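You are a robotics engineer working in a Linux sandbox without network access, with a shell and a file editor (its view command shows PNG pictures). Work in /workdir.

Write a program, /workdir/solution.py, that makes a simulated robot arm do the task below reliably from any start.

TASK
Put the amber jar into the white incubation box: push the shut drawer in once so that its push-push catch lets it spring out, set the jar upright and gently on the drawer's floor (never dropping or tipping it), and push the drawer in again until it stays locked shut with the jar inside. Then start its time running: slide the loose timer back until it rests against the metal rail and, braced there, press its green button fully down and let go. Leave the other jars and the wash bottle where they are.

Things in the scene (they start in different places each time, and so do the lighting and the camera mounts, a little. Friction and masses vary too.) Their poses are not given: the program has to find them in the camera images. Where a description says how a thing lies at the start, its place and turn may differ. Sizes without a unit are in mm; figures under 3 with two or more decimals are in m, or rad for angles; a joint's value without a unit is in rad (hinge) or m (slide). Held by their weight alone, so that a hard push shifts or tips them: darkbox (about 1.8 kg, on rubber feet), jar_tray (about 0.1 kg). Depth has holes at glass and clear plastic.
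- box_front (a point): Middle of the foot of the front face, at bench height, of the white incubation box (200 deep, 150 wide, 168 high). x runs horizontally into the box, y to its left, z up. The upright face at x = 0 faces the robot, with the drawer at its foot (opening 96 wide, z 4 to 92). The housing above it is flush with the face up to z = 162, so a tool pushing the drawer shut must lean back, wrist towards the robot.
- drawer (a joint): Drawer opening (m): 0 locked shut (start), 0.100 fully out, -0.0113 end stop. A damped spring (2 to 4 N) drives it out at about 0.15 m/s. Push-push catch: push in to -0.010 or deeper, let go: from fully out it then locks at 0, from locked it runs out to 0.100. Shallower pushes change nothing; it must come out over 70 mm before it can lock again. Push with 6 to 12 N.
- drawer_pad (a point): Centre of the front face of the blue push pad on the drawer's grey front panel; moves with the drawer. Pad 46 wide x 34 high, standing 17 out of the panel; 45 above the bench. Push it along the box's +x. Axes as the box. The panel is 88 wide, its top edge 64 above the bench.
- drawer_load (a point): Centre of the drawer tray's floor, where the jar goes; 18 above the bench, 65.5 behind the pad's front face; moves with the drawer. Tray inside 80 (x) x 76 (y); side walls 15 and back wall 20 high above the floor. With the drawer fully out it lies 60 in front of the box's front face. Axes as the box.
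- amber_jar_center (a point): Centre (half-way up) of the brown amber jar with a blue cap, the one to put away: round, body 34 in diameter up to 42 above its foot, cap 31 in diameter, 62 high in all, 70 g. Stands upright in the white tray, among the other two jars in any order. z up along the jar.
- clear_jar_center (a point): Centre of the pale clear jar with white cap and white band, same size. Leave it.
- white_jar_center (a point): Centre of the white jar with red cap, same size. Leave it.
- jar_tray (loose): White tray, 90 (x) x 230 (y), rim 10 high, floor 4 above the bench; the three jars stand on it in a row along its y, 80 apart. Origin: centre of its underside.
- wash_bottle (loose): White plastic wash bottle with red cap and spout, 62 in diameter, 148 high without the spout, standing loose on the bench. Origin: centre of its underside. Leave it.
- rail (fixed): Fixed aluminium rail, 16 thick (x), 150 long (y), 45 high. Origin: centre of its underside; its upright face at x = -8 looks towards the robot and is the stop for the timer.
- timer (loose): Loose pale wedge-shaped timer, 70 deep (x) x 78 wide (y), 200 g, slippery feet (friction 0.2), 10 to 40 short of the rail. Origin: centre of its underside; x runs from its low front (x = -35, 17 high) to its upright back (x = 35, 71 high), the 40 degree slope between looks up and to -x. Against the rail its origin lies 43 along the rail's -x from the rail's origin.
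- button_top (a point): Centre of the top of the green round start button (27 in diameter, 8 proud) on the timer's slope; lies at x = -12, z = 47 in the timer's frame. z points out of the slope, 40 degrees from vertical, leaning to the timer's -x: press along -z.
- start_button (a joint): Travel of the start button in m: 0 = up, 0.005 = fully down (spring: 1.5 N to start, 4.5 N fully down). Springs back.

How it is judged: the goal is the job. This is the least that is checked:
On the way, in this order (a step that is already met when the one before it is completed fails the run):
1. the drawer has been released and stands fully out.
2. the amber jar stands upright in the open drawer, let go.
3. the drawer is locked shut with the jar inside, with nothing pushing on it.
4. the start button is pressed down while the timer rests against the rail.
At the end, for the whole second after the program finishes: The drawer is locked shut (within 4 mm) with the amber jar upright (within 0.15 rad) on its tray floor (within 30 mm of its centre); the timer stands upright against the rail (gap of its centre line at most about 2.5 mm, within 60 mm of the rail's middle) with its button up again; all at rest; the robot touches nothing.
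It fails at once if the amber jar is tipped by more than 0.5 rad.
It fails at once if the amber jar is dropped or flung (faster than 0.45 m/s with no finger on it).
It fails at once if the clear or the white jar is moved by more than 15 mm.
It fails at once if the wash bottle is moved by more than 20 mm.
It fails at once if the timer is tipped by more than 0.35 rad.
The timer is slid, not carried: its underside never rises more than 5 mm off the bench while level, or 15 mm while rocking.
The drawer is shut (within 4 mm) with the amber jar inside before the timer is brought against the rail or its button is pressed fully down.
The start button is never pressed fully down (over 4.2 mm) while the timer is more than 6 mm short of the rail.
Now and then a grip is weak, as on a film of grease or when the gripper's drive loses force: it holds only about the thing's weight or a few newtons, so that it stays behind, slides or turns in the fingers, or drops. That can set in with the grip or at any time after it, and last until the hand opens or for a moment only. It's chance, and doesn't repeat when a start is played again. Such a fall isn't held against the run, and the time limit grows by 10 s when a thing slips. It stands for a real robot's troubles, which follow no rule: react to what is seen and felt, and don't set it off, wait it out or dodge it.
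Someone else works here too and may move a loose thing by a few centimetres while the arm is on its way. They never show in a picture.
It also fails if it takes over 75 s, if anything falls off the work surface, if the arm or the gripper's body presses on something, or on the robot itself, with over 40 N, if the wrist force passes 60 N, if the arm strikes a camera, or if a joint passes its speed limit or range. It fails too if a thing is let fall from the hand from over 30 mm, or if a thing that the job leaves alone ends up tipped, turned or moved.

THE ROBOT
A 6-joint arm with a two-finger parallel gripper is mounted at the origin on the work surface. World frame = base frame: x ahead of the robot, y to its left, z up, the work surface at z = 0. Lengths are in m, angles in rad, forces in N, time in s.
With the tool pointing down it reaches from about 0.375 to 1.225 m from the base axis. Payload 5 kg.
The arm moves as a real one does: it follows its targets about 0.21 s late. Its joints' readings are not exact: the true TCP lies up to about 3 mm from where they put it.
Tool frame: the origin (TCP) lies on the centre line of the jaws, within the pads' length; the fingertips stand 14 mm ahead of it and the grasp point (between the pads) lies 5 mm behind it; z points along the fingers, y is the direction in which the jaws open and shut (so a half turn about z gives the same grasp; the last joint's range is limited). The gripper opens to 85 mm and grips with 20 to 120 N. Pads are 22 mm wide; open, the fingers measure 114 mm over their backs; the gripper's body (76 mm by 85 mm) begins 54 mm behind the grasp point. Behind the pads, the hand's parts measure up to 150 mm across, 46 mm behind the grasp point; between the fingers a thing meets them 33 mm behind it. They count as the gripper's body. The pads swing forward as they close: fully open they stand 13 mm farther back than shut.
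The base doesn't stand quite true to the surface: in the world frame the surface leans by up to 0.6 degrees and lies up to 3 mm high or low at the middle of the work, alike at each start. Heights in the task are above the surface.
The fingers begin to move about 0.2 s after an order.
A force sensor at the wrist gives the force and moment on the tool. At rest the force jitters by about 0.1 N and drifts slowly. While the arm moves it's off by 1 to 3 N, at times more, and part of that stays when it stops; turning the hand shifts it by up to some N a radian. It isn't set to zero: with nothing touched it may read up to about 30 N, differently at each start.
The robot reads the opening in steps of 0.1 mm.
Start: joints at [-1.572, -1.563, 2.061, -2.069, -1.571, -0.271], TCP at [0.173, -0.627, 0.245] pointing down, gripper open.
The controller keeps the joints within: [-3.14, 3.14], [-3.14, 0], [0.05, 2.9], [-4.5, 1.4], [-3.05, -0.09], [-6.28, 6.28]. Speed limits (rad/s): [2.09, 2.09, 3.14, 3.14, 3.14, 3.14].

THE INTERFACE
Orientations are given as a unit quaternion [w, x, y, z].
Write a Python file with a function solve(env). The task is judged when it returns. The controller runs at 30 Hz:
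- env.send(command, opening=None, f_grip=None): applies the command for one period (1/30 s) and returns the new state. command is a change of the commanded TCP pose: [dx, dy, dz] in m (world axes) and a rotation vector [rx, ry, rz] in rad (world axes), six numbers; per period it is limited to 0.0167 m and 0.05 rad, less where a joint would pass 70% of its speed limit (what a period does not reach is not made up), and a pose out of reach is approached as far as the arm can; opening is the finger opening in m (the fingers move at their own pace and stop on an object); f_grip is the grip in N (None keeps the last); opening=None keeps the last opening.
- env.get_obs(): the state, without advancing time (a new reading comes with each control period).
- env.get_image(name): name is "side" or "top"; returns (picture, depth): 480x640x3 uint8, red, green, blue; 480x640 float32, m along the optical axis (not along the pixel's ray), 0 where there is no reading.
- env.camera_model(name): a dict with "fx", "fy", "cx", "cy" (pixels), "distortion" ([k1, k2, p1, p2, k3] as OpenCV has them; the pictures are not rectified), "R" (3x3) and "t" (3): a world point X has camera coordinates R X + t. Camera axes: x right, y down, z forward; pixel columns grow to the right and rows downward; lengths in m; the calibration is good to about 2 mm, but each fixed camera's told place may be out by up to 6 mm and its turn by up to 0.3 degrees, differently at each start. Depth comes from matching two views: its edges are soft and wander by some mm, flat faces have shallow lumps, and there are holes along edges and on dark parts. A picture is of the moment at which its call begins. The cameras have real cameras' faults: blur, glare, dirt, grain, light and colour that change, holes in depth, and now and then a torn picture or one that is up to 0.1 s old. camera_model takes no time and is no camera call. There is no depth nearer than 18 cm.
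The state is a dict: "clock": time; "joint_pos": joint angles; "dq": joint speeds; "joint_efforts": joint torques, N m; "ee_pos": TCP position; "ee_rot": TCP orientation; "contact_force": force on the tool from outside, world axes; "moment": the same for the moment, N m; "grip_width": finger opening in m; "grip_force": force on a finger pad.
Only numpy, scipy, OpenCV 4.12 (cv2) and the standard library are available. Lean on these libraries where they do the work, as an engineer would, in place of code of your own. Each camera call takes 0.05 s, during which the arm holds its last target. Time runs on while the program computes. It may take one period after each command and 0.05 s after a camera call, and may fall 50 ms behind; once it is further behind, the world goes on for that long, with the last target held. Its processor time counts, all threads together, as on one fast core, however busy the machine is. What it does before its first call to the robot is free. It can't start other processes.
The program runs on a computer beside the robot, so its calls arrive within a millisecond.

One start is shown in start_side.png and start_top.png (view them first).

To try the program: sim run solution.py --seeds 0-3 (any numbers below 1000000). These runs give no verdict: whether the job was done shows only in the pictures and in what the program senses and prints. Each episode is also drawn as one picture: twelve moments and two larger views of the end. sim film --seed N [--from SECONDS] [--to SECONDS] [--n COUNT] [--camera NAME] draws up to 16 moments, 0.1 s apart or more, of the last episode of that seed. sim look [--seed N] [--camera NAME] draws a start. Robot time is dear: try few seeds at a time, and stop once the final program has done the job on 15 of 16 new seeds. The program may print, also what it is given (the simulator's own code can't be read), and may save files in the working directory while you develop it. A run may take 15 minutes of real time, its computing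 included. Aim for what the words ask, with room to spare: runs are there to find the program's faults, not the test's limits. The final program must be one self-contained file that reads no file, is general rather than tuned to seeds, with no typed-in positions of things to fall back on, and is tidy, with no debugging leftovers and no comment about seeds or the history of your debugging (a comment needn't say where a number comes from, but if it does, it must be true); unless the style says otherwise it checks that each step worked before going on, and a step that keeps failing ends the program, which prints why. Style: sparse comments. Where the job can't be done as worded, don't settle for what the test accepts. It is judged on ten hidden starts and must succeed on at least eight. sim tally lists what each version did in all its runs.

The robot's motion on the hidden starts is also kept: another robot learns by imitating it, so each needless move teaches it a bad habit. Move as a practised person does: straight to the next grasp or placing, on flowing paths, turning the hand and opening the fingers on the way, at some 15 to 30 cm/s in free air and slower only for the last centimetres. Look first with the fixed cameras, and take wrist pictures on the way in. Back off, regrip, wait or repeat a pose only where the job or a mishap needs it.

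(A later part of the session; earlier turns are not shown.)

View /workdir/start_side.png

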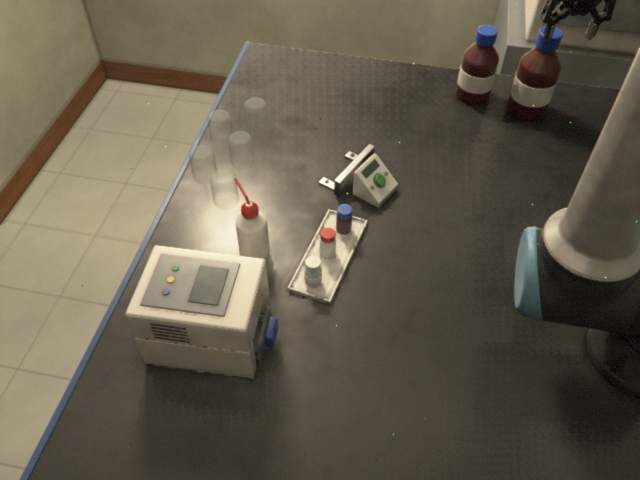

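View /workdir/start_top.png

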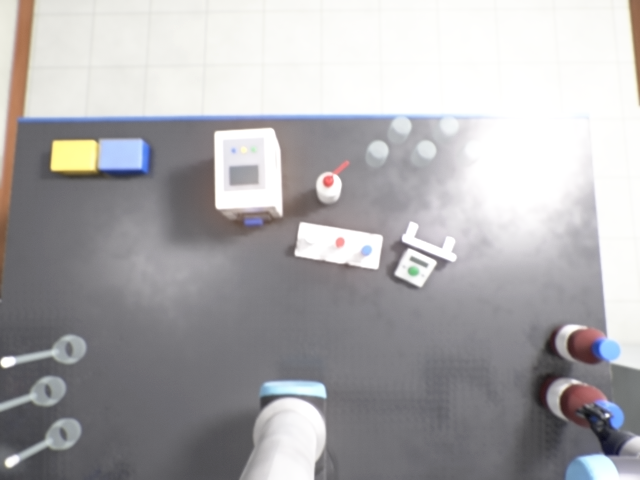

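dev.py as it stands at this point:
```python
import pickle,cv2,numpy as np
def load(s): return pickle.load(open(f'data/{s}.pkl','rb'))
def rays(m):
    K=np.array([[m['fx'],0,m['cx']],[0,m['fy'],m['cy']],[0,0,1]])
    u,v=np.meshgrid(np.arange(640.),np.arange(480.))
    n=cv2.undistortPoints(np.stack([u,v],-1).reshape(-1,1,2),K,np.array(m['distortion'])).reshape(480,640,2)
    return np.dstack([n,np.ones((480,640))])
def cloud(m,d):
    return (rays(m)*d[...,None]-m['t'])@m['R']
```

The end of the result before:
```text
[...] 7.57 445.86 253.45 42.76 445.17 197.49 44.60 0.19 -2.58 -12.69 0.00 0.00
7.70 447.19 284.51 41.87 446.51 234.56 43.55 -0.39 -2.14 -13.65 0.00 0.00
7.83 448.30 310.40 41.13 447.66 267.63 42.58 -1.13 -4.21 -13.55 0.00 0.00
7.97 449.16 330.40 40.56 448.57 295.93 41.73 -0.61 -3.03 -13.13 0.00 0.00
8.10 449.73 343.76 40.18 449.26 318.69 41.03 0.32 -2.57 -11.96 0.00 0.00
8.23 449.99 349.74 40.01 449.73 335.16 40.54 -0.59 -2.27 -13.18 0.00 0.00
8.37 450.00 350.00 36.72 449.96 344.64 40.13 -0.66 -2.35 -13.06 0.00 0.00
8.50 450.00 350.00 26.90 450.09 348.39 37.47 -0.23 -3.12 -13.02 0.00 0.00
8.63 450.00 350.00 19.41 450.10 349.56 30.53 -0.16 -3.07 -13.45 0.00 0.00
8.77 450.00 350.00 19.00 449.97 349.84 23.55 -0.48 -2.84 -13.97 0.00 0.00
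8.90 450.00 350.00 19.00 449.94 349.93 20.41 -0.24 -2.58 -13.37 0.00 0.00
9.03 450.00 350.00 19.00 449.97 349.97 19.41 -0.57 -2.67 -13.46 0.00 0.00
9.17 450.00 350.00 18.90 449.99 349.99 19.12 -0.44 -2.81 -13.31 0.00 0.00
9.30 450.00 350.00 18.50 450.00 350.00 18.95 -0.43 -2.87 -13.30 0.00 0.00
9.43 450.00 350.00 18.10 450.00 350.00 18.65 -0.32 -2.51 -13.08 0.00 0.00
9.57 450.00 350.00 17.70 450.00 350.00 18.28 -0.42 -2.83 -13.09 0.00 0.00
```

```bash
cd /workdir; cat > p_vision.py <<'E'
"""Lock the amber jar in the incubation box, then brace the timer and start it."""
import cv2
import numpy as np
from scipy import ndimage
from scipy.optimize import least_squares
from scipy.spatial import cKDTree
from scipy.spatial.transform import Rotation

DT = 1 / 30
UP = np.array([0.0, 0.0, 1.0])

# All work is done in the bench's frame; its lean and height were measured by touch.
BENCH = Rotation.from_rotvec([0.0040, -0.0060, 0.0])
BENCH_ORIGIN = np.array([0.0, 0.0, -0.0021])

PAD_FACE, PAD_MID, PAD_Z = -0.0255, -0.017, 0.045
DRAWER_OUT, DRAWER_STOP = 0.100, 0.0113
LOAD_X, DRAWER_FLOOR, TRAY_FLOOR = -0.060, 0.018, 0.004
JAR_HEIGHT, JAR_RADIUS, CAP_Z = 0.062, 0.017, 0.055
BUTTON = np.array([-0.012, 0.0, 0.047])
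BUTTON_MID = np.array([-0.0105, 0.0, 0.045])
SLOPE = np.radians(40)


class Failed(Exception):
    pass


def heading(yaw):
    return np.array([np.cos(yaw), np.sin(yaw), 0.0])


def wrap(angle):
    return (angle + np.pi) % (2 * np.pi) - np.pi


def turn(yaw):
    c, s = np.cos(yaw), np.sin(yaw)
    return np.array([[c, -s, 0.0], [s, c, 0.0], [0.0, 0.0, 1.0]])


def to_bench(frame, points):
    """A frame is (x, y, yaw) on the bench."""
    return np.asarray(points) @ turn(frame[2]).T + [frame[0], frame[1], 0.0]


def to_local(frame, points):
    return (np.asarray(points) - [frame[0], frame[1], 0.0]) @ turn(frame[2])


# ---------------------------------------------------------------- seeing

def blueness(rgb):
    return (rgb[..., 2] - 0.7 * rgb[..., 0] - 0.3 * rgb[..., 1]) / (rgb[..., 2] + 80)


def greenness(rgb):
    return (rgb[..., 1] - np.maximum(rgb[..., 0], rgb[..., 2])) / (rgb[..., 1] + 80)


class Camera:
    def __init__(self, env, name):
        self.env, self.name = env, name
        model = env.camera_model(name)
        self.K = np.array([[model["fx"], 0, model["cx"]], [0, model["fy"], model["cy"]], [0, 0, 1]])
        self.distortion = np.asarray(model["distortion"], float)
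        R, t = np.asarray(model["R"]), np.asarray(model["t"])
        self.R = R @ BENCH.as_matrix()
        self.origin = BENCH.inv().apply(-R.T @ t - BENCH_ORIGIN)
        self.scale = 1.0
        grid = np.dstack(np.meshgrid(np.arange(640), np.arange(480))).astype(np.float32)
        flat = cv2.undistortPoints(grid.reshape(-1, 1, 2), self.K, self.distortion)
        self.rays = np.dstack([flat.reshape(480, 640, 2), np.ones((480, 640), np.float32)])

    def shoot(self, count=1):
        shots = [self.env.get_image(self.name) for _ in range(count)]
        valid = sum((depth > 0).astype(np.float32) for _, depth in shots)
        depth = sum(depth for _, depth in shots) / np.where(2 * valid > count, valid, np.nan)
        return View(self, sum(rgb.astype(np.float32) for rgb, _ in shots) / count, depth)

    def level(self, view):
        """Share the bench's apparent lean and height among the camera's errors."""
        for tilting in (True, False):
            p = view.patch(np.s_[::6, ::6])[1].reshape(-1, 3)
            p = p[(np.abs(p[:, 2]) < 0.03) & within_reach(p)]
            A = np.c_[p[:, :2] - p[:, :2].mean(0), np.ones(len(p))]
            plane = np.array([0.0, 0.0, np.median(p[:, 2])])
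            for _ in range(3):
                flat = np.abs(p[:, 2] - A @ plane) < 0.006
                plane = np.linalg.lstsq(A[flat], p[flat, 2], rcond=None)[0]
            if tilting:
                self.R = self.R @ Rotation.from_rotvec([0.75 * plane[1], -0.75 * plane[0], 0]).as_matrix()
        seen_height = self.origin[2] - plane[2]
        self.origin[2] -= 0.35 * plane[2]
        self.scale *= self.origin[2] / seen_height

    def window(self, point, radius):
        local = self.R @ (point - self.origin)
        u, v = cv2.projectPoints(local[None], np.zeros(3), np.zeros(3), self.K, self.distortion)[0].ravel()
        u, v = int(np.clip(u, 0, 639)), int(np.clip(v, 0, 479))
        r = int(radius * self.K[0, 0] / local[2]) + 1
        return np.s_[max(v - r, 0):v + r + 1, max(u - r, 0):u + r + 1]


class View:
    def __init__(self, camera, rgb, depth):
        self.camera, self.rgb, self.depth = camera, rgb, depth

    def patch(self, window=np.s_[:, :]):
        """Colours, points (NaN at holes) and rays of a part of the picture."""
        cam = self.camera
        rays = cv2.transform(cam.rays[window], cam.R.T)
        points = rays * (self.depth[window] * np.float32(cam.scale))[..., None] + cam.origin.astype(np.float32)
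        return self.rgb[window], points, rays

    def around(self, point, radius):
        return self.patch(self.camera.window(point, radius))

    def cloud(self, point, radius):
        points = self.around(point, radius)[1].reshape(-1, 3)
        return points[np.isfinite(points[:, 2])].astype(float)

    def spots(self, colour, near, radius):
        """Coloured blobs at the height of `near`, strongest first: (centre, apparent diameter)."""
        rgb, points, rays = self.around(near, radius + 0.03)
        cam = self.camera
        score = colour(cv2.GaussianBlur(rgb, (0, 0), 0.8))
        score -= np.median(score)
        peaks = cv2.GaussianBlur(score, (0, 0), 1.5)
        found = []
        for _ in range(6):
            at = np.unravel_index(peaks.argmax(), peaks.shape)
            peak = peaks[at]
            if peak < 0.07:
                break
            labels = ndimage.label(score >= min(0.5 * peak, score[at]))[0]
            blob = labels == labels[at]
            peaks[ndimage.binary_dilation(blob, iterations=4)] = 0
            ray = rays[blob].mean(0).astype(float)
            distance = (near[2] - cam.origin[2]) / ray[2]
            centre = cam.origin + distance * ray
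            heights = points[blob & np.isfinite(points[..., 2])][:, 2]
            if len(heights) > 5 and abs(np.percentile(heights, 70) - near[2]) > 0.02:
                continue
            if np.linalg.norm(centre - near) < radius:
                found.append((centre, 2 * np.sqrt(blob.sum() / np.pi) * distance / cam.K[0, 0]))
        return found


def within_reach(points):
    reach = np.hypot(points[..., 0], points[..., 1])
    return (reach > 0.33) & (reach < 1.1) & (points[..., 0] > 0.2)


def block_distance(points, low, high):
    q = np.maximum(np.subtract(low, points), np.subtract(points, high))
    return np.linalg.norm(np.maximum(q, 0), axis=-1) + np.minimum(q.max(-1), 0)


def box_distance(points):
    return block_distance(points, [0, -0.075, -1], [0.2, 0.075, 0.168])


def timer_distance(points):
    slope = (points - [-0.035, 0, 0.017]) @ [-np.sin(SLOPE), 0, np.cos(SLOPE)]
    return np.maximum(slope, block_distance(points, [-0.035, -0.039, -1], [0.035, 0.039, 0.071]))


def fit_shape(distance, points, frame):
    """The frame that lays the points on a shape, and the share of them that fit."""
    points = points[::1 + len(points) // 700]
    fit = least_squares(lambda f: distance(to_local(f, points)), frame, loss="cauchy",
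                        f_scale=0.003, x_scale=[0.01, 0.01, 0.2], ftol=1e-4, max_nfev=15)
    return fit.x, np.mean(np.abs(fit.fun) < 0.005)


def islands(points, mask, least):
    labels, _ = ndimage.label(mask)
    pieces = (points[s][labels[s] == i + 1] for i, s in enumerate(ndimage.find_objects(labels)))
    return [p.astype(float) for p in pieces if len(p) >= least]


def outline(points):
    """Centre, length, width and long direction of the smallest rectangle round the points."""
    centre, (a, b), angle = cv2.minAreaRect(points[:, :2].astype(np.float32))
    return np.array(centre), max(a, b), min(a, b), np.radians(angle + (90 if b > a else 0))


def outward(yaw, place):
    """Of yaw and its opposite, the one that points away from the robot."""
    return wrap(yaw if heading(yaw)[:2] @ place[:2] > 0 else yaw + np.pi)
E
cat > t2.py <<'E'
from p_vision import *
from dev import load
import time
np.set_printoptions(precision=1,suppress=True,linewidth=200)
class Fake:
    def __init__(s,d): s.d=d; s.i={'top':0,'side':0}
    def camera_model(s,c): return s.d[c]['model']
    def get_image(s,c): s.i[c]+=1; return s.d[c]['ims'][s.i[c]%3]
if __name__=='__main__':
  BP=[];TP=[]
  for s in range(16):
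    env=Fake(load(s)); t=time.time()
    cams=[Camera(env,c) for c in('top','side')]; V=[c.shoot(3) for c in cams]
    for c,v in zip(cams,V): c.level(v)
    t=time.time()-t
    P=V[0].patch()[1]; h=P[...,2]
    for p in islands(P,(h>.15)&(h<.185)&within_reach(P),500):
        c,a,b,y=outline(p)
        if abs(a-.2)<.03 and abs(b-.15)<.03: y=outward(y,c); box=np.r_[c-.1*heading(y)[:2],y]
    out=[]
    for v in V:
        p=v.cloud(to_bench(box,[.1,0,.08]),.18); l=to_local(box,p); p=p[(box_distance(l)<.012)&(l[:,2]>.02)&(l[:,2]<.15)&((l[:,0]>.02)|(l[:,2]>.1))]
        f,q=fit_shape(box_distance,p,box); out.append((f-box)*1e3)
        sp=v.spots(blueness,to_bench(box,[PAD_MID,0,PAD_Z]),.04)
        out.append(np.r_[to_local(box,sp[0][0])[:2],sp[0][1]]*1e3 if sp else None)
        BP.append((v.camera.name,to_local(box,v.cloud(to_bench(box,[.1,0,.08]),.18))))
    print(s,'%.2f'%t,box*1e3,*out)
    for p in islands(P,(h>.03)&within_reach(P),30):
        c,a,b,y=outline(p)
        if a<.06 and .05<p[:,2].max()<.08:
            c=p[p[:,2]>.045].mean(0)[:2]
            r=[v.spots(blueness,np.r_[c,.059],.03) for v in V]
            if r[0] or r[1]: print('    jar',c*1e3,*[np.r_[x[0][0][:2]-c,x[0][1]]*1e3 if x else None for x in r])
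    r=[v.spots(greenness,np.r_[.55,-.3,.045],.2) for v in V]
    b=r[1][0][0]; out=[]
    for v,x in zip(V,r):
        p=v.cloud(b,.09); f=np.r_[b[:2]+.0105*heading(-.5)[:2],-.5]
        for _ in range(2):
            l=to_local(f,p); f,q=fit_shape(timer_distance,p[(timer_distance(l)<.008)&(l[:,2]>.012)&(np.linalg.norm(l-BUTTON_MID,axis=1)>.018)&(l[:,0]<.028)],f)
        out+=[f*1e3,round(q,2),np.r_[to_local(f,x[0][0])[:2],x[0][1]]*1e3 if x else None]
        TP.append((v.camera.name,to_local(f,p)))
    print('    timer',*out)
  im=np.zeros((1000,1800,3),np.uint8)
  def dots(u,v,n):
    k=(u>0)&(u<1799)&(v>0)&(v<999); im[v[k].astype(int),u[k].astype(int),1 if n=='top' else 2]=255
  for n,l in BP:
    q=l[abs(l[:,1])<.015]; dots(250+q[:,0]*2500,480-q[:,2]*2500,n)
    q=l[abs(l[:,0]-.1)<.015]; dots(1300+q[:,1]*2500,480-q[:,2]*2500,n)
  cv2.rectangle(im,(250,480),(750,60),(255,100,0));cv2.rectangle(im,(1112,480),(1488,60),(255,100,0))
  for n,l in TP:
    q=l[abs(l[:,1])<.03]; dots(400+q[:,0]*5000,950-q[:,2]*5000,n)
    q=l[abs(l[:,0]-.015)<.005]; dots(1300+q[:,1]*5000,950-q[:,2]*5000,n)
  cv2.polylines(im,[np.array([[225,950],[225,865],[547,595],[575,595],[575,950]])],True,(255,100,0))
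  cv2.imwrite('pics/d.png',im)
E
python3 t2.py
```

View /workdir/pics/d.png

```text
0 0.09 [ 631.   162.9 -121.8] [ 2.4  1.6 -4.4] [-17.1   2.5  35. ] [-3.8 -1.5  5.6] [-22.5  -2.   37.2]
    jar [ 659.9 -170.6] [-0.8 -0.8 29.5] [-4.8 -3.2 33.1]
    timer [ 497.3 -303.5 -545.5] 0.97 [-10.    2.4  24.1] [ 495.2 -305.7 -411. ] 0.98 [-11.6   4.3  23.2]
1 0.08 [643.1 183.  116.2] [ 4.1  0.6 16.2] [-19.4  -4.2  40.7] [ 6.3 -4.3  8.8] [-13.5  -6.3  34.3]
    jar [ 551.  -154.3] [ 0.7 -2.5 26.5] [ 2.8 -5.9 30.9]
    timer [ 520.5 -345.3 -409.5] 0.97 [-10.4   1.7  25.1] [ 522.1 -352.  -320.7] 0.96 [-11.4   6.8  22.9]
2 0.07 [ 634.5  135.6 -108.4] [  1.    3.  -14.4] [-17.1   2.   38.6] [ 2.9  3.7 21.6] [-16.3   4.6  38.4]
    jar [627.1 -11.7] [ 3.5  0.5 28.7] [ 4.6  4.  30.3]
    timer [ 571.8 -321.5 -674.8] 0.99 [-10.8  -0.5  24.4] [ 570.9 -319.8 -630.4] 0.96 [-10.2   5.3  24.5]
3 0.06 [610.5 204.1  39.2] [ 3.   0.6 13.8] [-17.1   3.8  32.9] [ 2.3  7.1 -0.3] [-17.4   7.8  36.1]
    jar [ 574.2 -140.8] [ 1.4 -0.3 27.5] [ 1.8  3.7 29.9]
    timer [ 548.8 -335.7 -472.5] 0.96 [-8.9  2.5 26.1] [ 548.4 -332.1 -583.7] 0.96 [-10.7   1.7  24.2]
4 0.06 [ 677.6  201.6 -131.1] [3.4 0.2 5.5] [-16.3  -1.1  39.3] [ 4.4 -2.8 43. ] [-14.1  -2.9  37.9]
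    jar [585.6 -60.5] [-2.8  1.3 28.2] [ 1.1 -0.1 29.3]
    timer [ 532.  -368.8 -620.4] 0.98 [-9.2  1.9 25.1] [ 539.4 -367.  -586. ] 0.98 [-9.5 -0.6 23.8]
5 0.06 [651.3 159.9 -53.4] [2.3 0.3 9.7] [-19.7  -6.4  33. ] [ 0.7 -0.8 11.8] [-17.   -0.7  36.8]
    jar [493.2 -79.1] [-0.  -0.1 25.9] [ 2.5  1.  29.9]
    timer [ 469.  -291.3 -348.5] 0.96 [-8.8  2.  27.2] [ 469.2 -292.9 -342. ] 0.98 [-8.5  4.1 24.3]
6 0.05 [639.7 213.1 -15.2] [ 1.8  1.3 -5.8] [-18.9   2.6  41. ] [  1.9   4.4 -26.4] [-17.1   0.6  36.3]
    jar [644.5 -22.6] [ 1.5  0.7 28.1] [ 2.   0.7 30.1]
    timer [ 537.2 -336.5 -428.2] 0.99 [-8.3  4.4 23.9] [ 534.  -337.6 -383.1] 0.97 [-8.2  7.3 23.5]
7 0.06 [655.8 236.4 -46.3] [ 1.1  1.2 -6.4] [-18.1   1.7  39.6] [6.4 3.7 7.4] [-12.1   4.5  36.4]
    jar [ 598.3 -120.6] [-0.7  0.2 29. ] [ 6.9  1.6 30.1]
    timer [ 499.  -350.6 -689.3] 0.97 [-10.6   3.2  26.9] [ 509.1 -347.8 -640.7] 0.96 [-13.    1.5  26.5]
8 0.06 [663.5 189.4  81.7] [ 2.6  1.9 -3. ] [-19.1   0.4  39.9] [-1.3 -1.3 12.7] [-21.1  -5.8  32.1]
    jar [530.5 -54.6] [ 2.   0.7 27.5] [ 1.1 -4.9 29.7]
    timer [ 509.6 -315.  -643.7] 0.97 [-11.9   2.5  25.3] [ 506.4 -316.6 -663.3] 0.96 [-11.    3.5  25.3]
9 0.06 [654.9 174.1 108.2] [  2.8   7.1 -42.1] [-16.6   3.5  38.4] [ -1.9   5.1 -14.4] [-20.5   5.2  34. ]
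    jar [ 549.2 -183.7] [-1.3  0.8 25.3] [-2.8  1.1 32.8]
    timer [ 537.5 -352.4 -198.2] 0.96 [-10.    5.3  21.2] [ 534.9 -348.3 -204.4] 0.98 [-9.9  4.8 22.5]
10 0.06 [670.9 124.2 -61.1] [  4.    5.  -21.4] [-19.    5.   41.1] [ 1.8  9.5 -3.5] [-18.2   9.   33.9]
    jar [586.7 -80.6] [ 0.6 -2.1 27.2] [ 2.4  4.6 30. ]
    timer [ 536.2 -352.9 -583.2] 0.93 [-8.2 -0.1 24.9] [ 541.6 -355.7 -413.7] 0.98 [-14.7   8.1  23.8]
11 0.06 [ 598.7  161.6 -131.1] [ 3.4 -2.6 22.4] [-18.6  -1.4  39.4] [10.5 -5.1 33.9] [-8.9 -3.5 36.7]
    jar [ 572.5 -184.5] [ 1.6  1.6 26.8] [10.5 -5.9 33.7]
    timer [ 496.2 -352.1 -573.2] 0.98 None [ 505.6 -352.6 -573. ] 0.97 [-11.5   1.2  24.4]
12 0.06 [611.6 278.2 -69. ] [2.6 1.4 2.1] [-15.4   2.9  40.1] [5.1 6.8 2.4] [-13.1   4.5  36. ]
    jar [ 522.  -102.1] [-1.1  1.6 27.8] [ 5.1  2.6 31.2]
    timer [ 553.  -346.  -671.3] 0.95 [-11.    3.2  27.5] [ 561.3 -341.  -744.7] 0.98 [-9.  -2.4 26.4]
13 0.06 [643.  237.1 -43.2] [  1.3   0.2 -10.2] [-17.7   3.   37.3] [-0.5 -4.   4.5] [-18.1  -3.1  37.5]
    jar [493.7  61.7] [ 0.2  1.1 28.9] [-0.  -2.5 31.3]
    timer [ 543.3 -306.1 -322. ] 0.98 [-8.6  2.9 24.6] [ 543.  -313.3 -248.6] 0.96 [-8.6  5.4 24.1]
14 0.06 [660.7 167.8 122.1] [1.6 2.2 3.8] [-17.9   2.2  39.7] [ 5.1 -5.1 -0.5] [-13.4  -4.9  35.4]
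    jar [612.2 -63.8] [-0.3  1.7 27.6] [ 7.3 -6.3 30.5]
    timer [ 497.2 -382.5 -496.5] 0.97 [-9.6  1.8 26.5] [ 501.9 -388.9 -500. ] 0.93 [-8.6  1.6 24.8]
15 0.06 [ 663.6  171.3 -127.4] [ 1.3 -1.1  5.7] [-16.8   0.2  37.7] [-2.3  0.6 20.6] [-21.    0.6  36.8]
    jar [ 558.6 -120.2] [-2.8  1.2 28.3] [-6.   2.  29.9]
    timer [ 524.9 -386.6 -523.6] 0.98 [-10.6   1.1  24.8] [ 518.3 -383.8 -520.1] 0.95 [-10.1   3.1  23.7]
```

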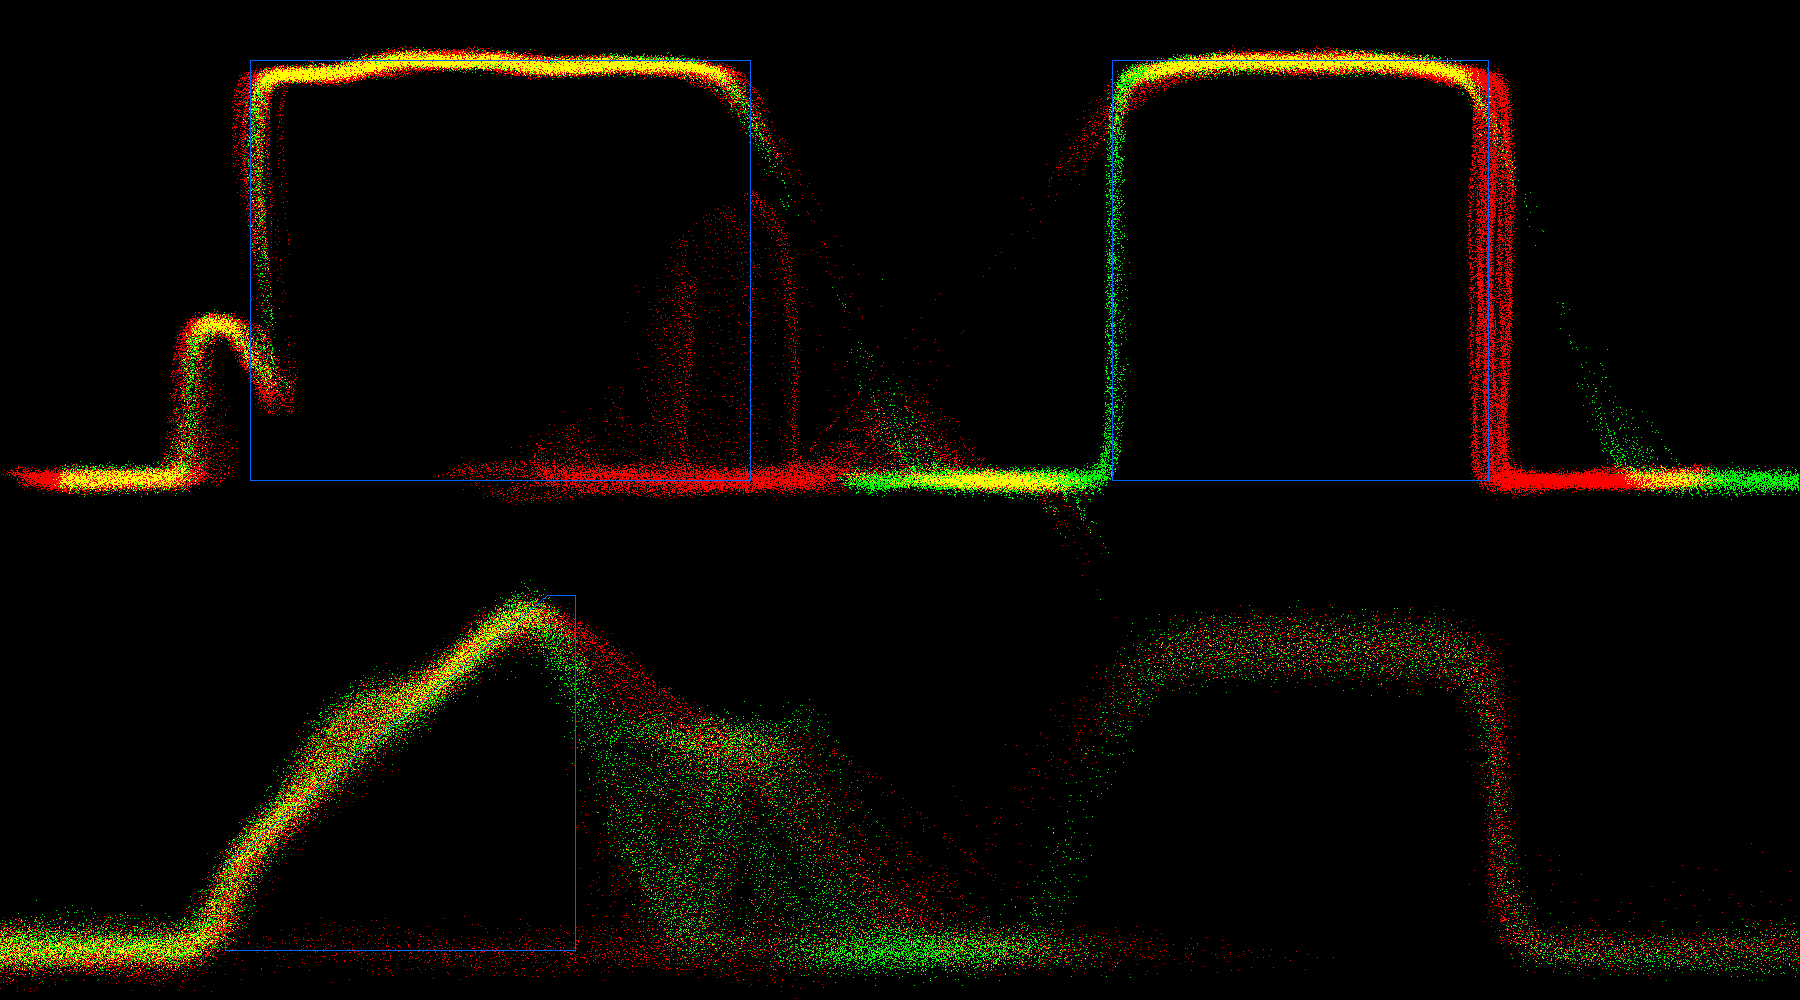

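```bash
cd /workdir; sed -i '/cKDTree/d' p_vision.py; cat > p_scene.py <<'E'


def find_box(views, points):
    height = points[..., 2]
    for lid in islands(points, (height > 0.15) & (height < 0.185) & within_reach(points), 500):
        centre, length, width, yaw = outline(lid)
        if abs(length - 0.2) > 0.03 or abs(width - 0.15) > 0.03:
            continue
        yaw = outward(yaw, centre)
        rough = np.r_[centre - 0.1 * heading(yaw)[:2], yaw]
        fits = []
        for view in views:
            cloud = view.cloud(to_bench(rough, [0.1, 0, 0.08]), 0.17)[::3]
            local = to_local(rough, cloud)
            x, _, z = local.T
            walls = (box_distance(local) < 0.015) & (z > 0.02) & (z < 0.15) & ((x > 0.02) | (z > 0.1))
            if walls.sum() < 30:
                raise Failed("the box's walls were not seen")
            fits.append(fit_shape(box_distance, cloud[walls], rough)[0])
        return np.array(fits)
    raise Failed("the box was not found")


def find_cap(views, points):
    for jar in islands(points, (points[..., 2] > 0.04) & within_reach(points), 25):
        centre, length = outline(jar)[:2]
        if length < 0.055 and 0.052 < jar[:, 2].max() < 0.08:
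            near = np.r_[centre, TRAY_FLOOR + CAP_Z]
            seen = [view.spot(CAP_MARK, near, 0.022) for view in views]
            if any(s is not None for s in seen):
                return seen
    raise Failed("the amber jar was not found")


def find_button(views, points):
    for thing in islands(points, (points[..., 2] > 0.053) & within_reach(points), 60):
        centre, length = outline(thing)[:2]
        if 0.055 < length < 0.17 and thing[:, 2].max() < 0.085:
            near = np.r_[np.median(thing[:, :2], axis=0), BUTTON_MID[2]]
            seen = [view.spot(BUTTON_MARK, near, 0.06) for view in views]
            if any(s is not None for s in seen):
                back = near - mean_seen(seen)
                return seen, np.arctan2(back[1], back[0])
    raise Failed("the timer was not found")


def find_rail(view, timer):
    points = view.around(to_bench(timer, [0.06, 0, 0.045]), 0.16)[1]
    local = to_local(timer, points)
    beside = block_distance(local, [-1, -0.039, -1], [0.035, 0.039, 1]) > 0.006
    crest = beside & (np.abs(local[..., 2] - 0.044) < 0.01) & (local[..., 0] > 0) & (local[..., 0] < 0.13)
    pieces = islands(points, crest & (np.abs(local[..., 1]) < 0.14), 15)
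    if pieces:
        line = cv2.fitLine(max(pieces, key=len)[:, :2].astype(np.float32), cv2.DIST_L1, 0, 1e-4, 1e-4).ravel()
        crest = np.vstack(pieces)
        for band in (0.02, 0.012, 0.012):
            rail = np.r_[line[2:], outward(np.arctan2(-line[0], line[1]), line[2:] - timer[:2])]
            x, y, _ = to_local(rail, crest).T
            inside = np.abs(x) < band
            line = cv2.fitLine(crest[inside, :2].astype(np.float32), cv2.DIST_L2, 0, 1e-4, 1e-4).ravel()
        ends = np.percentile(y[inside], [1, 99])
        if abs(np.ptp(ends) - 0.145) < 0.025 and abs(wrap(rail[2] - timer[2])) < 0.7:
            return np.r_[to_bench(rail, [0, ends.mean(), 0])[:2], rail[2]]
    raise Failed("the rail was not found")


def mean_seen(sightings):
    seen = [s for s in sightings if s is not None]
    return np.mean(seen, axis=0) if seen else None


class Scene:
    """What both cameras show before the arm moves."""

    def __init__(self, env):
        self.top, self.side = cameras = Camera(env, "top"), Camera(env, "side")
        views = [camera.shoot(3) for camera in cameras]
        for camera, view in zip(cameras, views):
            camera.level(view)
        points = views[0].patch()[1]
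        boxes = find_box(views, points)
        pads = [view.spot(PAD_MARK, to_bench(box, PAD_MID), 0.02) for view, box in zip(views, boxes)]
        if mean_seen(pads) is None:
            raise Failed("the drawer's pad was not found")
        caps = find_cap(views, points)
        buttons, timer_yaw = find_button(views, points)

        pairs = [pair for pair in (boxes, pads, caps, buttons) if all(p is not None for p in pair)]
        half = np.r_[np.mean([side[:2] - top[:2] for top, side in pairs], axis=0) / 2, 0.0]
        self.top.origin += half
        self.side.origin -= half
        pad, self.cap, self.button = (mean_seen([p + shift for p, shift in zip(pair, (half, -half)) if p is not None])
                                      for pair in (pads, caps, buttons))
        self.box = boxes.mean(0)
        self.box[:2] += (pad - to_bench(self.box, PAD_MID))[:2]
        self.rail = find_rail(views[0], np.r_[(self.button - turn(timer_yaw) @ BUTTON_MID)[:2], timer_yaw])
        self.first_views = views

        points = views[0].patch(np.s_[::2, ::2])[1]
        points = points[(points[..., 2] > 0.025) & within_reach(points)]
        self.obstacles = points[np.linalg.norm(points[:, :2] - self.cap[:2], axis=1) > 0.03]

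    def sight(self, mark, near, radius):
        """Where a coloured mark is now; the top camera is asked only if the side one fails."""
        for camera in (self.side, self.top):
            seen = camera.shoot().spot(mark, near, radius)
            if seen is not None:
                return seen
        return None
E
python3 - <<'E'
s=open('p_vision.py').read()
s=s.replace("PAD_FACE, PAD_MID, PAD_Z = -0.0255, -0.017, 0.045","PAD = np.array([-0.0255, 0.0, 0.045])\nPAD_MID = np.array([-0.018, 0.0, 0.045])")
s=s.replace('''

class Camera:''','''

# A mark is a colour and the least and greatest apparent diameter of its unhidden blob.
PAD_MARK = (blueness, 0.026, 0.052)
CAP_MARK = (blueness, 0.022, 0.039)
BUTTON_MARK = (greenness, 0.018, 0.034)


class Camera:''')
s=s.replace('''        return found

''','''        return found

    def spot(self, mark, near, radius):
        colour, least, most = mark
        found = [centre for centre, size in self.spots(colour, near, radius) if least < size < most]
        return min(found, key=lambda centre: np.linalg.norm(centre - near), default=None)

''')
a=s.index('def timer_distance');b=s.index('def fit_shape');s=s[:a]+s[b:]
open('p_vision.py','w').write(s)
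E
cat > p_arm.py <<'E'


# ---------------------------------------------------------------- moving

LEAN = np.radians(25)
FAST, TURN_RATE = 0.27, 1.0


def hand(yaw, lean):
    """Tool axes with the jaws level and the wrist leaning back from the heading `yaw`."""
    c, s = np.cos(lean), np.sin(lean)
    return turn(yaw) @ np.array([[c, 0, s], [0, -1, 0], [s, 0, -c]])


def pose_for(point, tool_point, yaw, lean=LEAN):
    """The pose (x, y, z, yaw, lean) that puts a point of the tool at a point of the bench."""
    return np.r_[point - hand(yaw, lean) @ tool_point, yaw, lean]


def shifted(pose, offset):
    return pose + np.r_[offset, 0.0, 0.0]


def at_height(pose, z):
    return shifted(pose, (z - pose[2]) * UP)


class Arm:
    """A lead pose runs along straight legs; its running mean is commanded, which rounds the corners."""

    def __init__(self, env):
        self.env = env
        self.opening = None
        self.forces = deque(maxlen=5)
        self.read(env.get_obs())
        self.rotation = BENCH.inv() * Rotation.from_quat(self.state["ee_rot"], scalar_first=True)
        self.position = self.tcp.copy()
        x_axis = self.rotation.apply([1, 0, 0])
        self.lead = np.r_[self.tcp, np.arctan2(x_axis[1], x_axis[0]), np.arcsin(x_axis[2])]
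        self.trail = deque([self.lead] * 16, maxlen=16)

    def read(self, state):
        self.state, self.clock, self.width = state, state["clock"], state["grip_width"]
        self.tcp = BENCH.apply(state["ee_pos"] - BENCH_ORIGIN, inverse=True)
        self.force = BENCH.apply(state["contact_force"], inverse=True)
        self.forces.append(self.force)

    def send(self, pose):
        move = pose[:3] - self.position
        move *= 0.013 / max(np.linalg.norm(move), 0.013)
        spin = (Rotation.from_matrix(hand(*pose[3:])) * self.rotation.inv()).as_rotvec()
        spin *= 0.045 / max(np.linalg.norm(spin), 0.045)
        self.position = self.position + move
        self.rotation = Rotation.from_rotvec(spin) * self.rotation
        self.read(self.env.send(BENCH.apply([move, spin]).ravel(), opening=self.opening, f_grip=30.0))

    def go(self, goal, speed=FAST, until=None):
        """Lead to the goal, leaving the arm under way. False if `until` cut the leg short."""
        while True:
            idle = self.env.get_obs()["clock"] - self.clock
            for _ in range(2 + (round(2 * idle / DT) if idle < 0.12 else 0)):
                rest = goal - self.lead
                left = max(np.linalg.norm(rest[:3]) / speed, np.linalg.norm(rest[3:]) / TURN_RATE)
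                self.lead = self.lead + rest * DT / max(2 * left, DT)
                self.trail.append(self.lead)
            self.send(np.mean(self.trail, axis=0))
            if until and until():
                return False
            if 2 * left <= DT:
                return True

    def wait(self, seconds, until=None):
        end = self.clock + seconds
        while self.clock < end:
            if not self.go(self.lead, until=until):
                return False
        return True

    def arrive(self, within, until=None):
        self.wait(1.0, lambda: np.linalg.norm(self.tcp - self.lead[:3]) < within or (until and until()))

    def halt(self):
        """Stop where the arm is: a brief counter-command cancels its lag."""
        here = np.r_[self.tcp, np.mean(self.trail, axis=0)[3:]]
        lag = self.position - self.tcp
        self.lead = here
        self.trail.extend([here] * self.trail.maxlen)
        self.send(shifted(here, -1.2 * lag))

    def feel(self, direction, distance, speed, force, zero=None):
        """Advance until something pushes back with this force. False if nothing did."""
        zero = np.mean(self.forces, axis=0) if zero is None else zero

        def met():
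            return (zero - self.force) @ direction > force

        if self.go(shifted(self.lead, distance * direction), speed, met) and self.wait(0.3, met):
            return False
        self.halt()
        return True
E
cat > p_task.py <<'E'


# ---------------------------------------------------------------- the job

GRASP_POINT = np.array([0.0, 0.0, -0.006])
SHUT_EDGE = np.array([0.011, 0.0, 0.014])
SPREAD, SPREAD_EDGE = 0.048, np.array([0.011, 0.0, 0.011])
JAR_OPENING, GRASP_HEIGHT = 0.062, 0.042


def solve(env):
    arm = Arm(env)
    sc = Scene(env)
    box = sc.box; ax = heading(box[2])
    print('scene', env.get_obs()['clock'], sc.box, sc.cap, sc.button, sc.rail)
    arm.opening = 0.0
    touch = pose_for(to_bench(box, PAD), SHUT_EDGE, box[2])
    arm.go(shifted(touch, -0.06 * ax + 0.06 * UP))
    arm.go(shifted(touch, -0.025 * ax), 0.2)
    arm.go(shifted(touch, -0.008 * ax), 0.06)
    arm.arrive(0.004)
    env.mark('push', touch, ax)
    print(arm.feel(ax, 0.03, 0.008, 7))
    stop = arm.lead.copy()
    arm.wait(0.2)
    env.mark('end')
    arm.go(shifted(stop, -0.03 * ax), 0.2)
    arm.go(shifted(stop, -0.07 * ax + 0.06 * UP))
    arm.opening = JAR_OPENING
    env.snap()
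    cap = sc.sight(CAP_MARK, sc.cap, 0.08); print(cap)
    g = pose_for(cap + (GRASP_HEIGHT - CAP_Z) * UP, GRASP_POINT, box[2])
    arm.go(at_height(g, 0.118))
    env.snap()
    cap2 = sc.sight(CAP_MARK, sc.cap, 0.08); print(cap2)
    arm.go(at_height(g, 0.08), 0.12)
    env.snap()
    arm.go(g, 0.12)
    env.snap()
    arm.arrive(0.006)
    env.mark('grip', g, -UP)
    arm.opening = 0.0
    arm.wait(0.8)
    env.mark('end')
    env.snap()
    arm.go(at_height(g, 0.135), 0.2)
    p = pose_for(to_bench(box, [LOAD_X, 0, DRAWER_FLOOR + GRASP_HEIGHT]), GRASP_POINT, box[2])
    arm.go(at_height(p, 0.135))
    env.snap()
    arm.go(shifted(p, 0.04 * UP), 0.12)
    env.snap()
    arm.go(shifted(p, 0.006 * UP), 0.08)
    arm.arrive(0.004)
    env.mark('place', p, -UP)
    print(arm.feel(-UP, 0.011, 0.008, 1.5))
    arm.opening = 0.054
    arm.wait(0.5)
    env.mark('end')
    arm.go(shifted(p, -0.02 * ax + 0.055 * UP), 0.18)
    arm.go(shifted(stop, -0.135 * ax + 0.055 * UP), 0.18)
    arm.opening = 0.0
    arm.go(shifted(stop, -0.135 * ax), 0.15)
    env.snap()
    env.mark('close', stop, ax)
    arm.go(shifted(stop, -0.105 * ax), 0.05)
    arm.go(shifted(stop, -0.004 * ax), 0.1)
    arm.arrive(0.003)
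    print(arm.feel(ax, 0.01, 0.006, 3))
    arm.wait(0.2)
    env.mark('end')
    arm.go(shifted(stop, -0.03 * ax), 0.2)
    arm.go(shifted(stop, -0.07 * ax + 0.065 * UP))
    arm.opening = SPREAD
    rail = sc.rail; rx = heading(rail[2])
    b = sc.sight(BUTTON_MARK, sc.button, 0.08); print(b)
    t = np.r_[(b - turn(rail[2]) @ BUTTON_MID)[:2], rail[2]]
    gap = -0.043 - to_local(rail, np.r_[t[:2], 0])[0]
    print('gap', gap)
    c = pose_for(to_bench(t, [-0.0124, 0, 0.036]), SPREAD_EDGE, rail[2])
    arm.go(at_height(shifted(c, -0.03 * rx), 0.118))
    env.snap()
    arm.go(shifted(c, -0.015 * rx), 0.15)
    env.snap()
    env.mark('slide', shifted(c, gap * rx), rx)
    arm.go(shifted(c, (gap - 0.01) * rx), 0.04)
    arm.arrive(0.004)
    print(arm.feel(rx, 0.025, 0.007, 3))
    arm.wait(0.2)
    env.mark('end')
    env.snap()
    t[:2] += gap * rx[:2]
    n = turn(rail[2]) @ [-np.sin(SLOPE), 0, np.cos(SLOPE)]
    bt = pose_for(to_bench(t, BUTTON + [0.003, 0, 0.0025]), SHUT_EDGE, rail[2])
    arm.go(shifted(bt, 0.008 * n), 0.1)
    arm.arrive(0.008)
    arm.opening = 0.0
    arm.wait(1, lambda: arm.width < 0.004)
    env.snap()
    env.mark('press', bt, -n)
    print(arm.feel(-n, 0.022, 0.008, 7))
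    arm.wait(0.2)
    env.mark('end')
    env.snap()
    arm.go(shifted(bt, 0.05 * n), 0.15)
    arm.arrive(0.002)
    print(to_local(rail, sc.sight(BUTTON_MARK, b, 0.08)))
E
cat > p_log.py <<'E'

_solve = solve
class _Log:
    def __init__(s, env): s.env=env; s.L=[]; s.ims=[]; s.marks=[]; s.snaps=[]; s.op=None
    def get_obs(s): return s.env.get_obs()
    def camera_model(s,n): return s.env.camera_model(n)
    def get_image(s,n):
        o=s.env.get_obs(); r=s.env.get_image(n); s.ims.append((o['clock'],n,r,o['ee_pos'])); return r
    def send(s,c,opening=None,f_grip=None):
        o=s.env.send(c,opening=opening,f_grip=f_grip); s.L.append((o,c,opening)); return o
    def mark(s,*a): s.marks.append((len(s.L),)+a)
    def snap(s): s.snaps.append(len(s.ims)); s.get_image('side'); s.get_image('top')
def solve(env):
    import pickle
    e=_Log(env)
    try: _solve(e)
    finally:
        k='%.6f'%abs(env.camera_model('top')['t'][0]); print('key',k)
        pickle.dump(dict(L=e.L,ims=e.ims,marks=e.marks,snaps=e.snaps,models={n:env.camera_model(n) for n in('top','side')}),open('data/r_%s.pkl'%k,'wb'))
E
sed -i 's/^import cv2$/from collections import deque\n\nimport cv2/' p_vision.py
cat > build.sh <<'E'
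cat p_vision.py p_scene.py p_arm.py p_task.py > solution.py; cat solution.py p_log.py > logged.py
E
cat > run.sh <<'E'
sim run ${2:-logged.py} --seeds $1 | tee g.log
python3 - <<'P'
import re,os
for blk in re.split(r'(?m)^(?=seed \d+:)',open('g.log').read()):
    m=re.search(r'seed (\d+):.*?key ([\d.]+)',blk,re.S)
    if m: os.rename(f'data/r_{m[2]}.pkl',f'data/run{m[1]}.pkl')
P
E
sh build.sh; cat > t3.py <<'E'
from solution import *
from dev import load
import time
np.set_printoptions(precision=1,suppress=True,linewidth=200)
class Fake:
    def __init__(s,d): s.d=d; s.i={'top':0,'side':0}
    def camera_model(s,c): return s.d[c]['model']
    def get_image(s,c): s.i[c]+=1; return s.d[c]['ims'][s.i[c]%3]
if __name__=='__main__':
  for s in range(16):
    t=time.process_time(); sc=Scene(Fake(load(s))); t=time.process_time()-t
    t2=time.process_time(); c=sc.sight(CAP_MARK,sc.cap,.08); t2=time.process_time()-t2
    print(s,'%.2f %.3f'%(t,t2),sc.box*1e3,to_local(sc.box,sc.cap)*1e3,sc.rail*1e3,to_local(sc.rail,sc.button)*1e3,(c-sc.cap)[:2]*1e3,(sc.sight(BUTTON_MARK,sc.button,.08)-sc.button)[:2]*1e3)
E
python3 t3.py
```

```text
0 0.13 0.003 [ 629.3  163.5 -121.8] [  68.4 -330.3   59. ] [ 547.5 -353.1 -464.6] [-78.4  23.8  45. ] [0.5 0.1] [0.6 0.9]
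1 0.13 0.003 [645.3 178.2 127.7] [-134.6 -322.1   59. ] [ 585.9 -365.5 -475.3] [-76.4 -11.5  45. ] [-0.3 -0.2] [-0.6  0.4]
2 0.10 0.004 [ 636.2  138.9 -104.1] [  10.4 -148.1   59. ] [ 617.4 -348.  -587.7] [-63.7   0.4  45. ] [-0.2  0.2] [0.4 1.2]
3 0.10 0.003 [611.  210.   43.8] [ -50.5 -347.2   59. ] [ 609.8 -355.  -384.3] [-74.    0.1  45. ] [ 0.4 -0.3] [-0.5 -0. ]
4 0.10 0.003 [ 680.2  199.6 -105.5] [ -67.6 -268.1   59. ] [ 583.9 -419.9 -502.2] [-76.5  23.9  45. ] [ 0.4 -0.2] [1.2 0.6]
5 0.11 0.003 [650.7 156.5 -41.5] [-146.4 -241.4   59. ] [ 524.7 -306.6 -497.2] [-64.7 -12.1  45. ] [ 0.7 -0.2] [-0.1 -0.6]
6 0.10 0.003 [639.7 214.4 -32.2] [  14.1 -235.9   59. ] [ 604.7 -346.  -436.1] [-74.8 -15.5  45. ] [ 0.3 -0.2] [-1.1  0.2]
7 0.10 0.003 [658.8 239.4 -45.5] [ -41.  -361.3   59. ] [ 554.4 -388.3 -649.3] [-75.5   3.2  45. ] [ 0.5 -0.4] [0.1 0.1]
8 0.09 0.003 [661.2 188.5  86.5] [-149.8 -233.2   59. ] [ 567.2 -358.2 -663. ] [-84.3  -0.2  45. ] [ 0.5 -1.2] [0.3 1. ]
9 0.09 0.004 [653.8 177.7  79.6] [-135.  -350.8   59. ] [ 582.6 -376.7 -384.1] [-63.7  10.2  45. ] [ 0.9 -0.3] [0.  1.6]
10 0.11 0.003 [670.7 130.6 -75.5] [ -66.6 -215.7   59. ] [ 603.6 -379.7 -524.3] [-80.6  -6.9  45. ] [0.4 0.8] [0.6 0.2]
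11 0.12 0.004 [ 602.6  159.1 -103. ] [  11.6 -346.4   59. ] [ 558.6 -395.5 -475.5] [-82.9  16.2  45. ] [ 0.2 -1.4] [0. 0.]
12 0.12 0.004 [615.6 281.7 -67.3] [ -65.8 -387.    59. ] [ 593.9 -381.7 -700. ] [-62.8   5.8  45. ] [ 0.8 -0.4] [ 1. -1.]
13 0.13 0.004 [643.1 237.2 -45.8] [-141.1 -182.7   59. ] [ 600.7 -314.4 -506.8] [-61.8 -21.7  45. ] [0.2 0.4] [ 0.3 -0.1]
14 0.13 0.004 [663.4 166.7 123.1] [ -76.  -225.3   59. ] [ 575.9 -409.5 -456.6] [-88.1 -10.3  45. ] [ 1.1 -0.3] [0.1 0.1]
15 0.13 0.004 [ 662.8  172.1 -115.1] [ -74.5 -301.3   59. ] [ 580.3 -404.5 -446.3] [-71.4  -5.   45. ] [ 0.5 -0.6] [-0.7  1.1]
```

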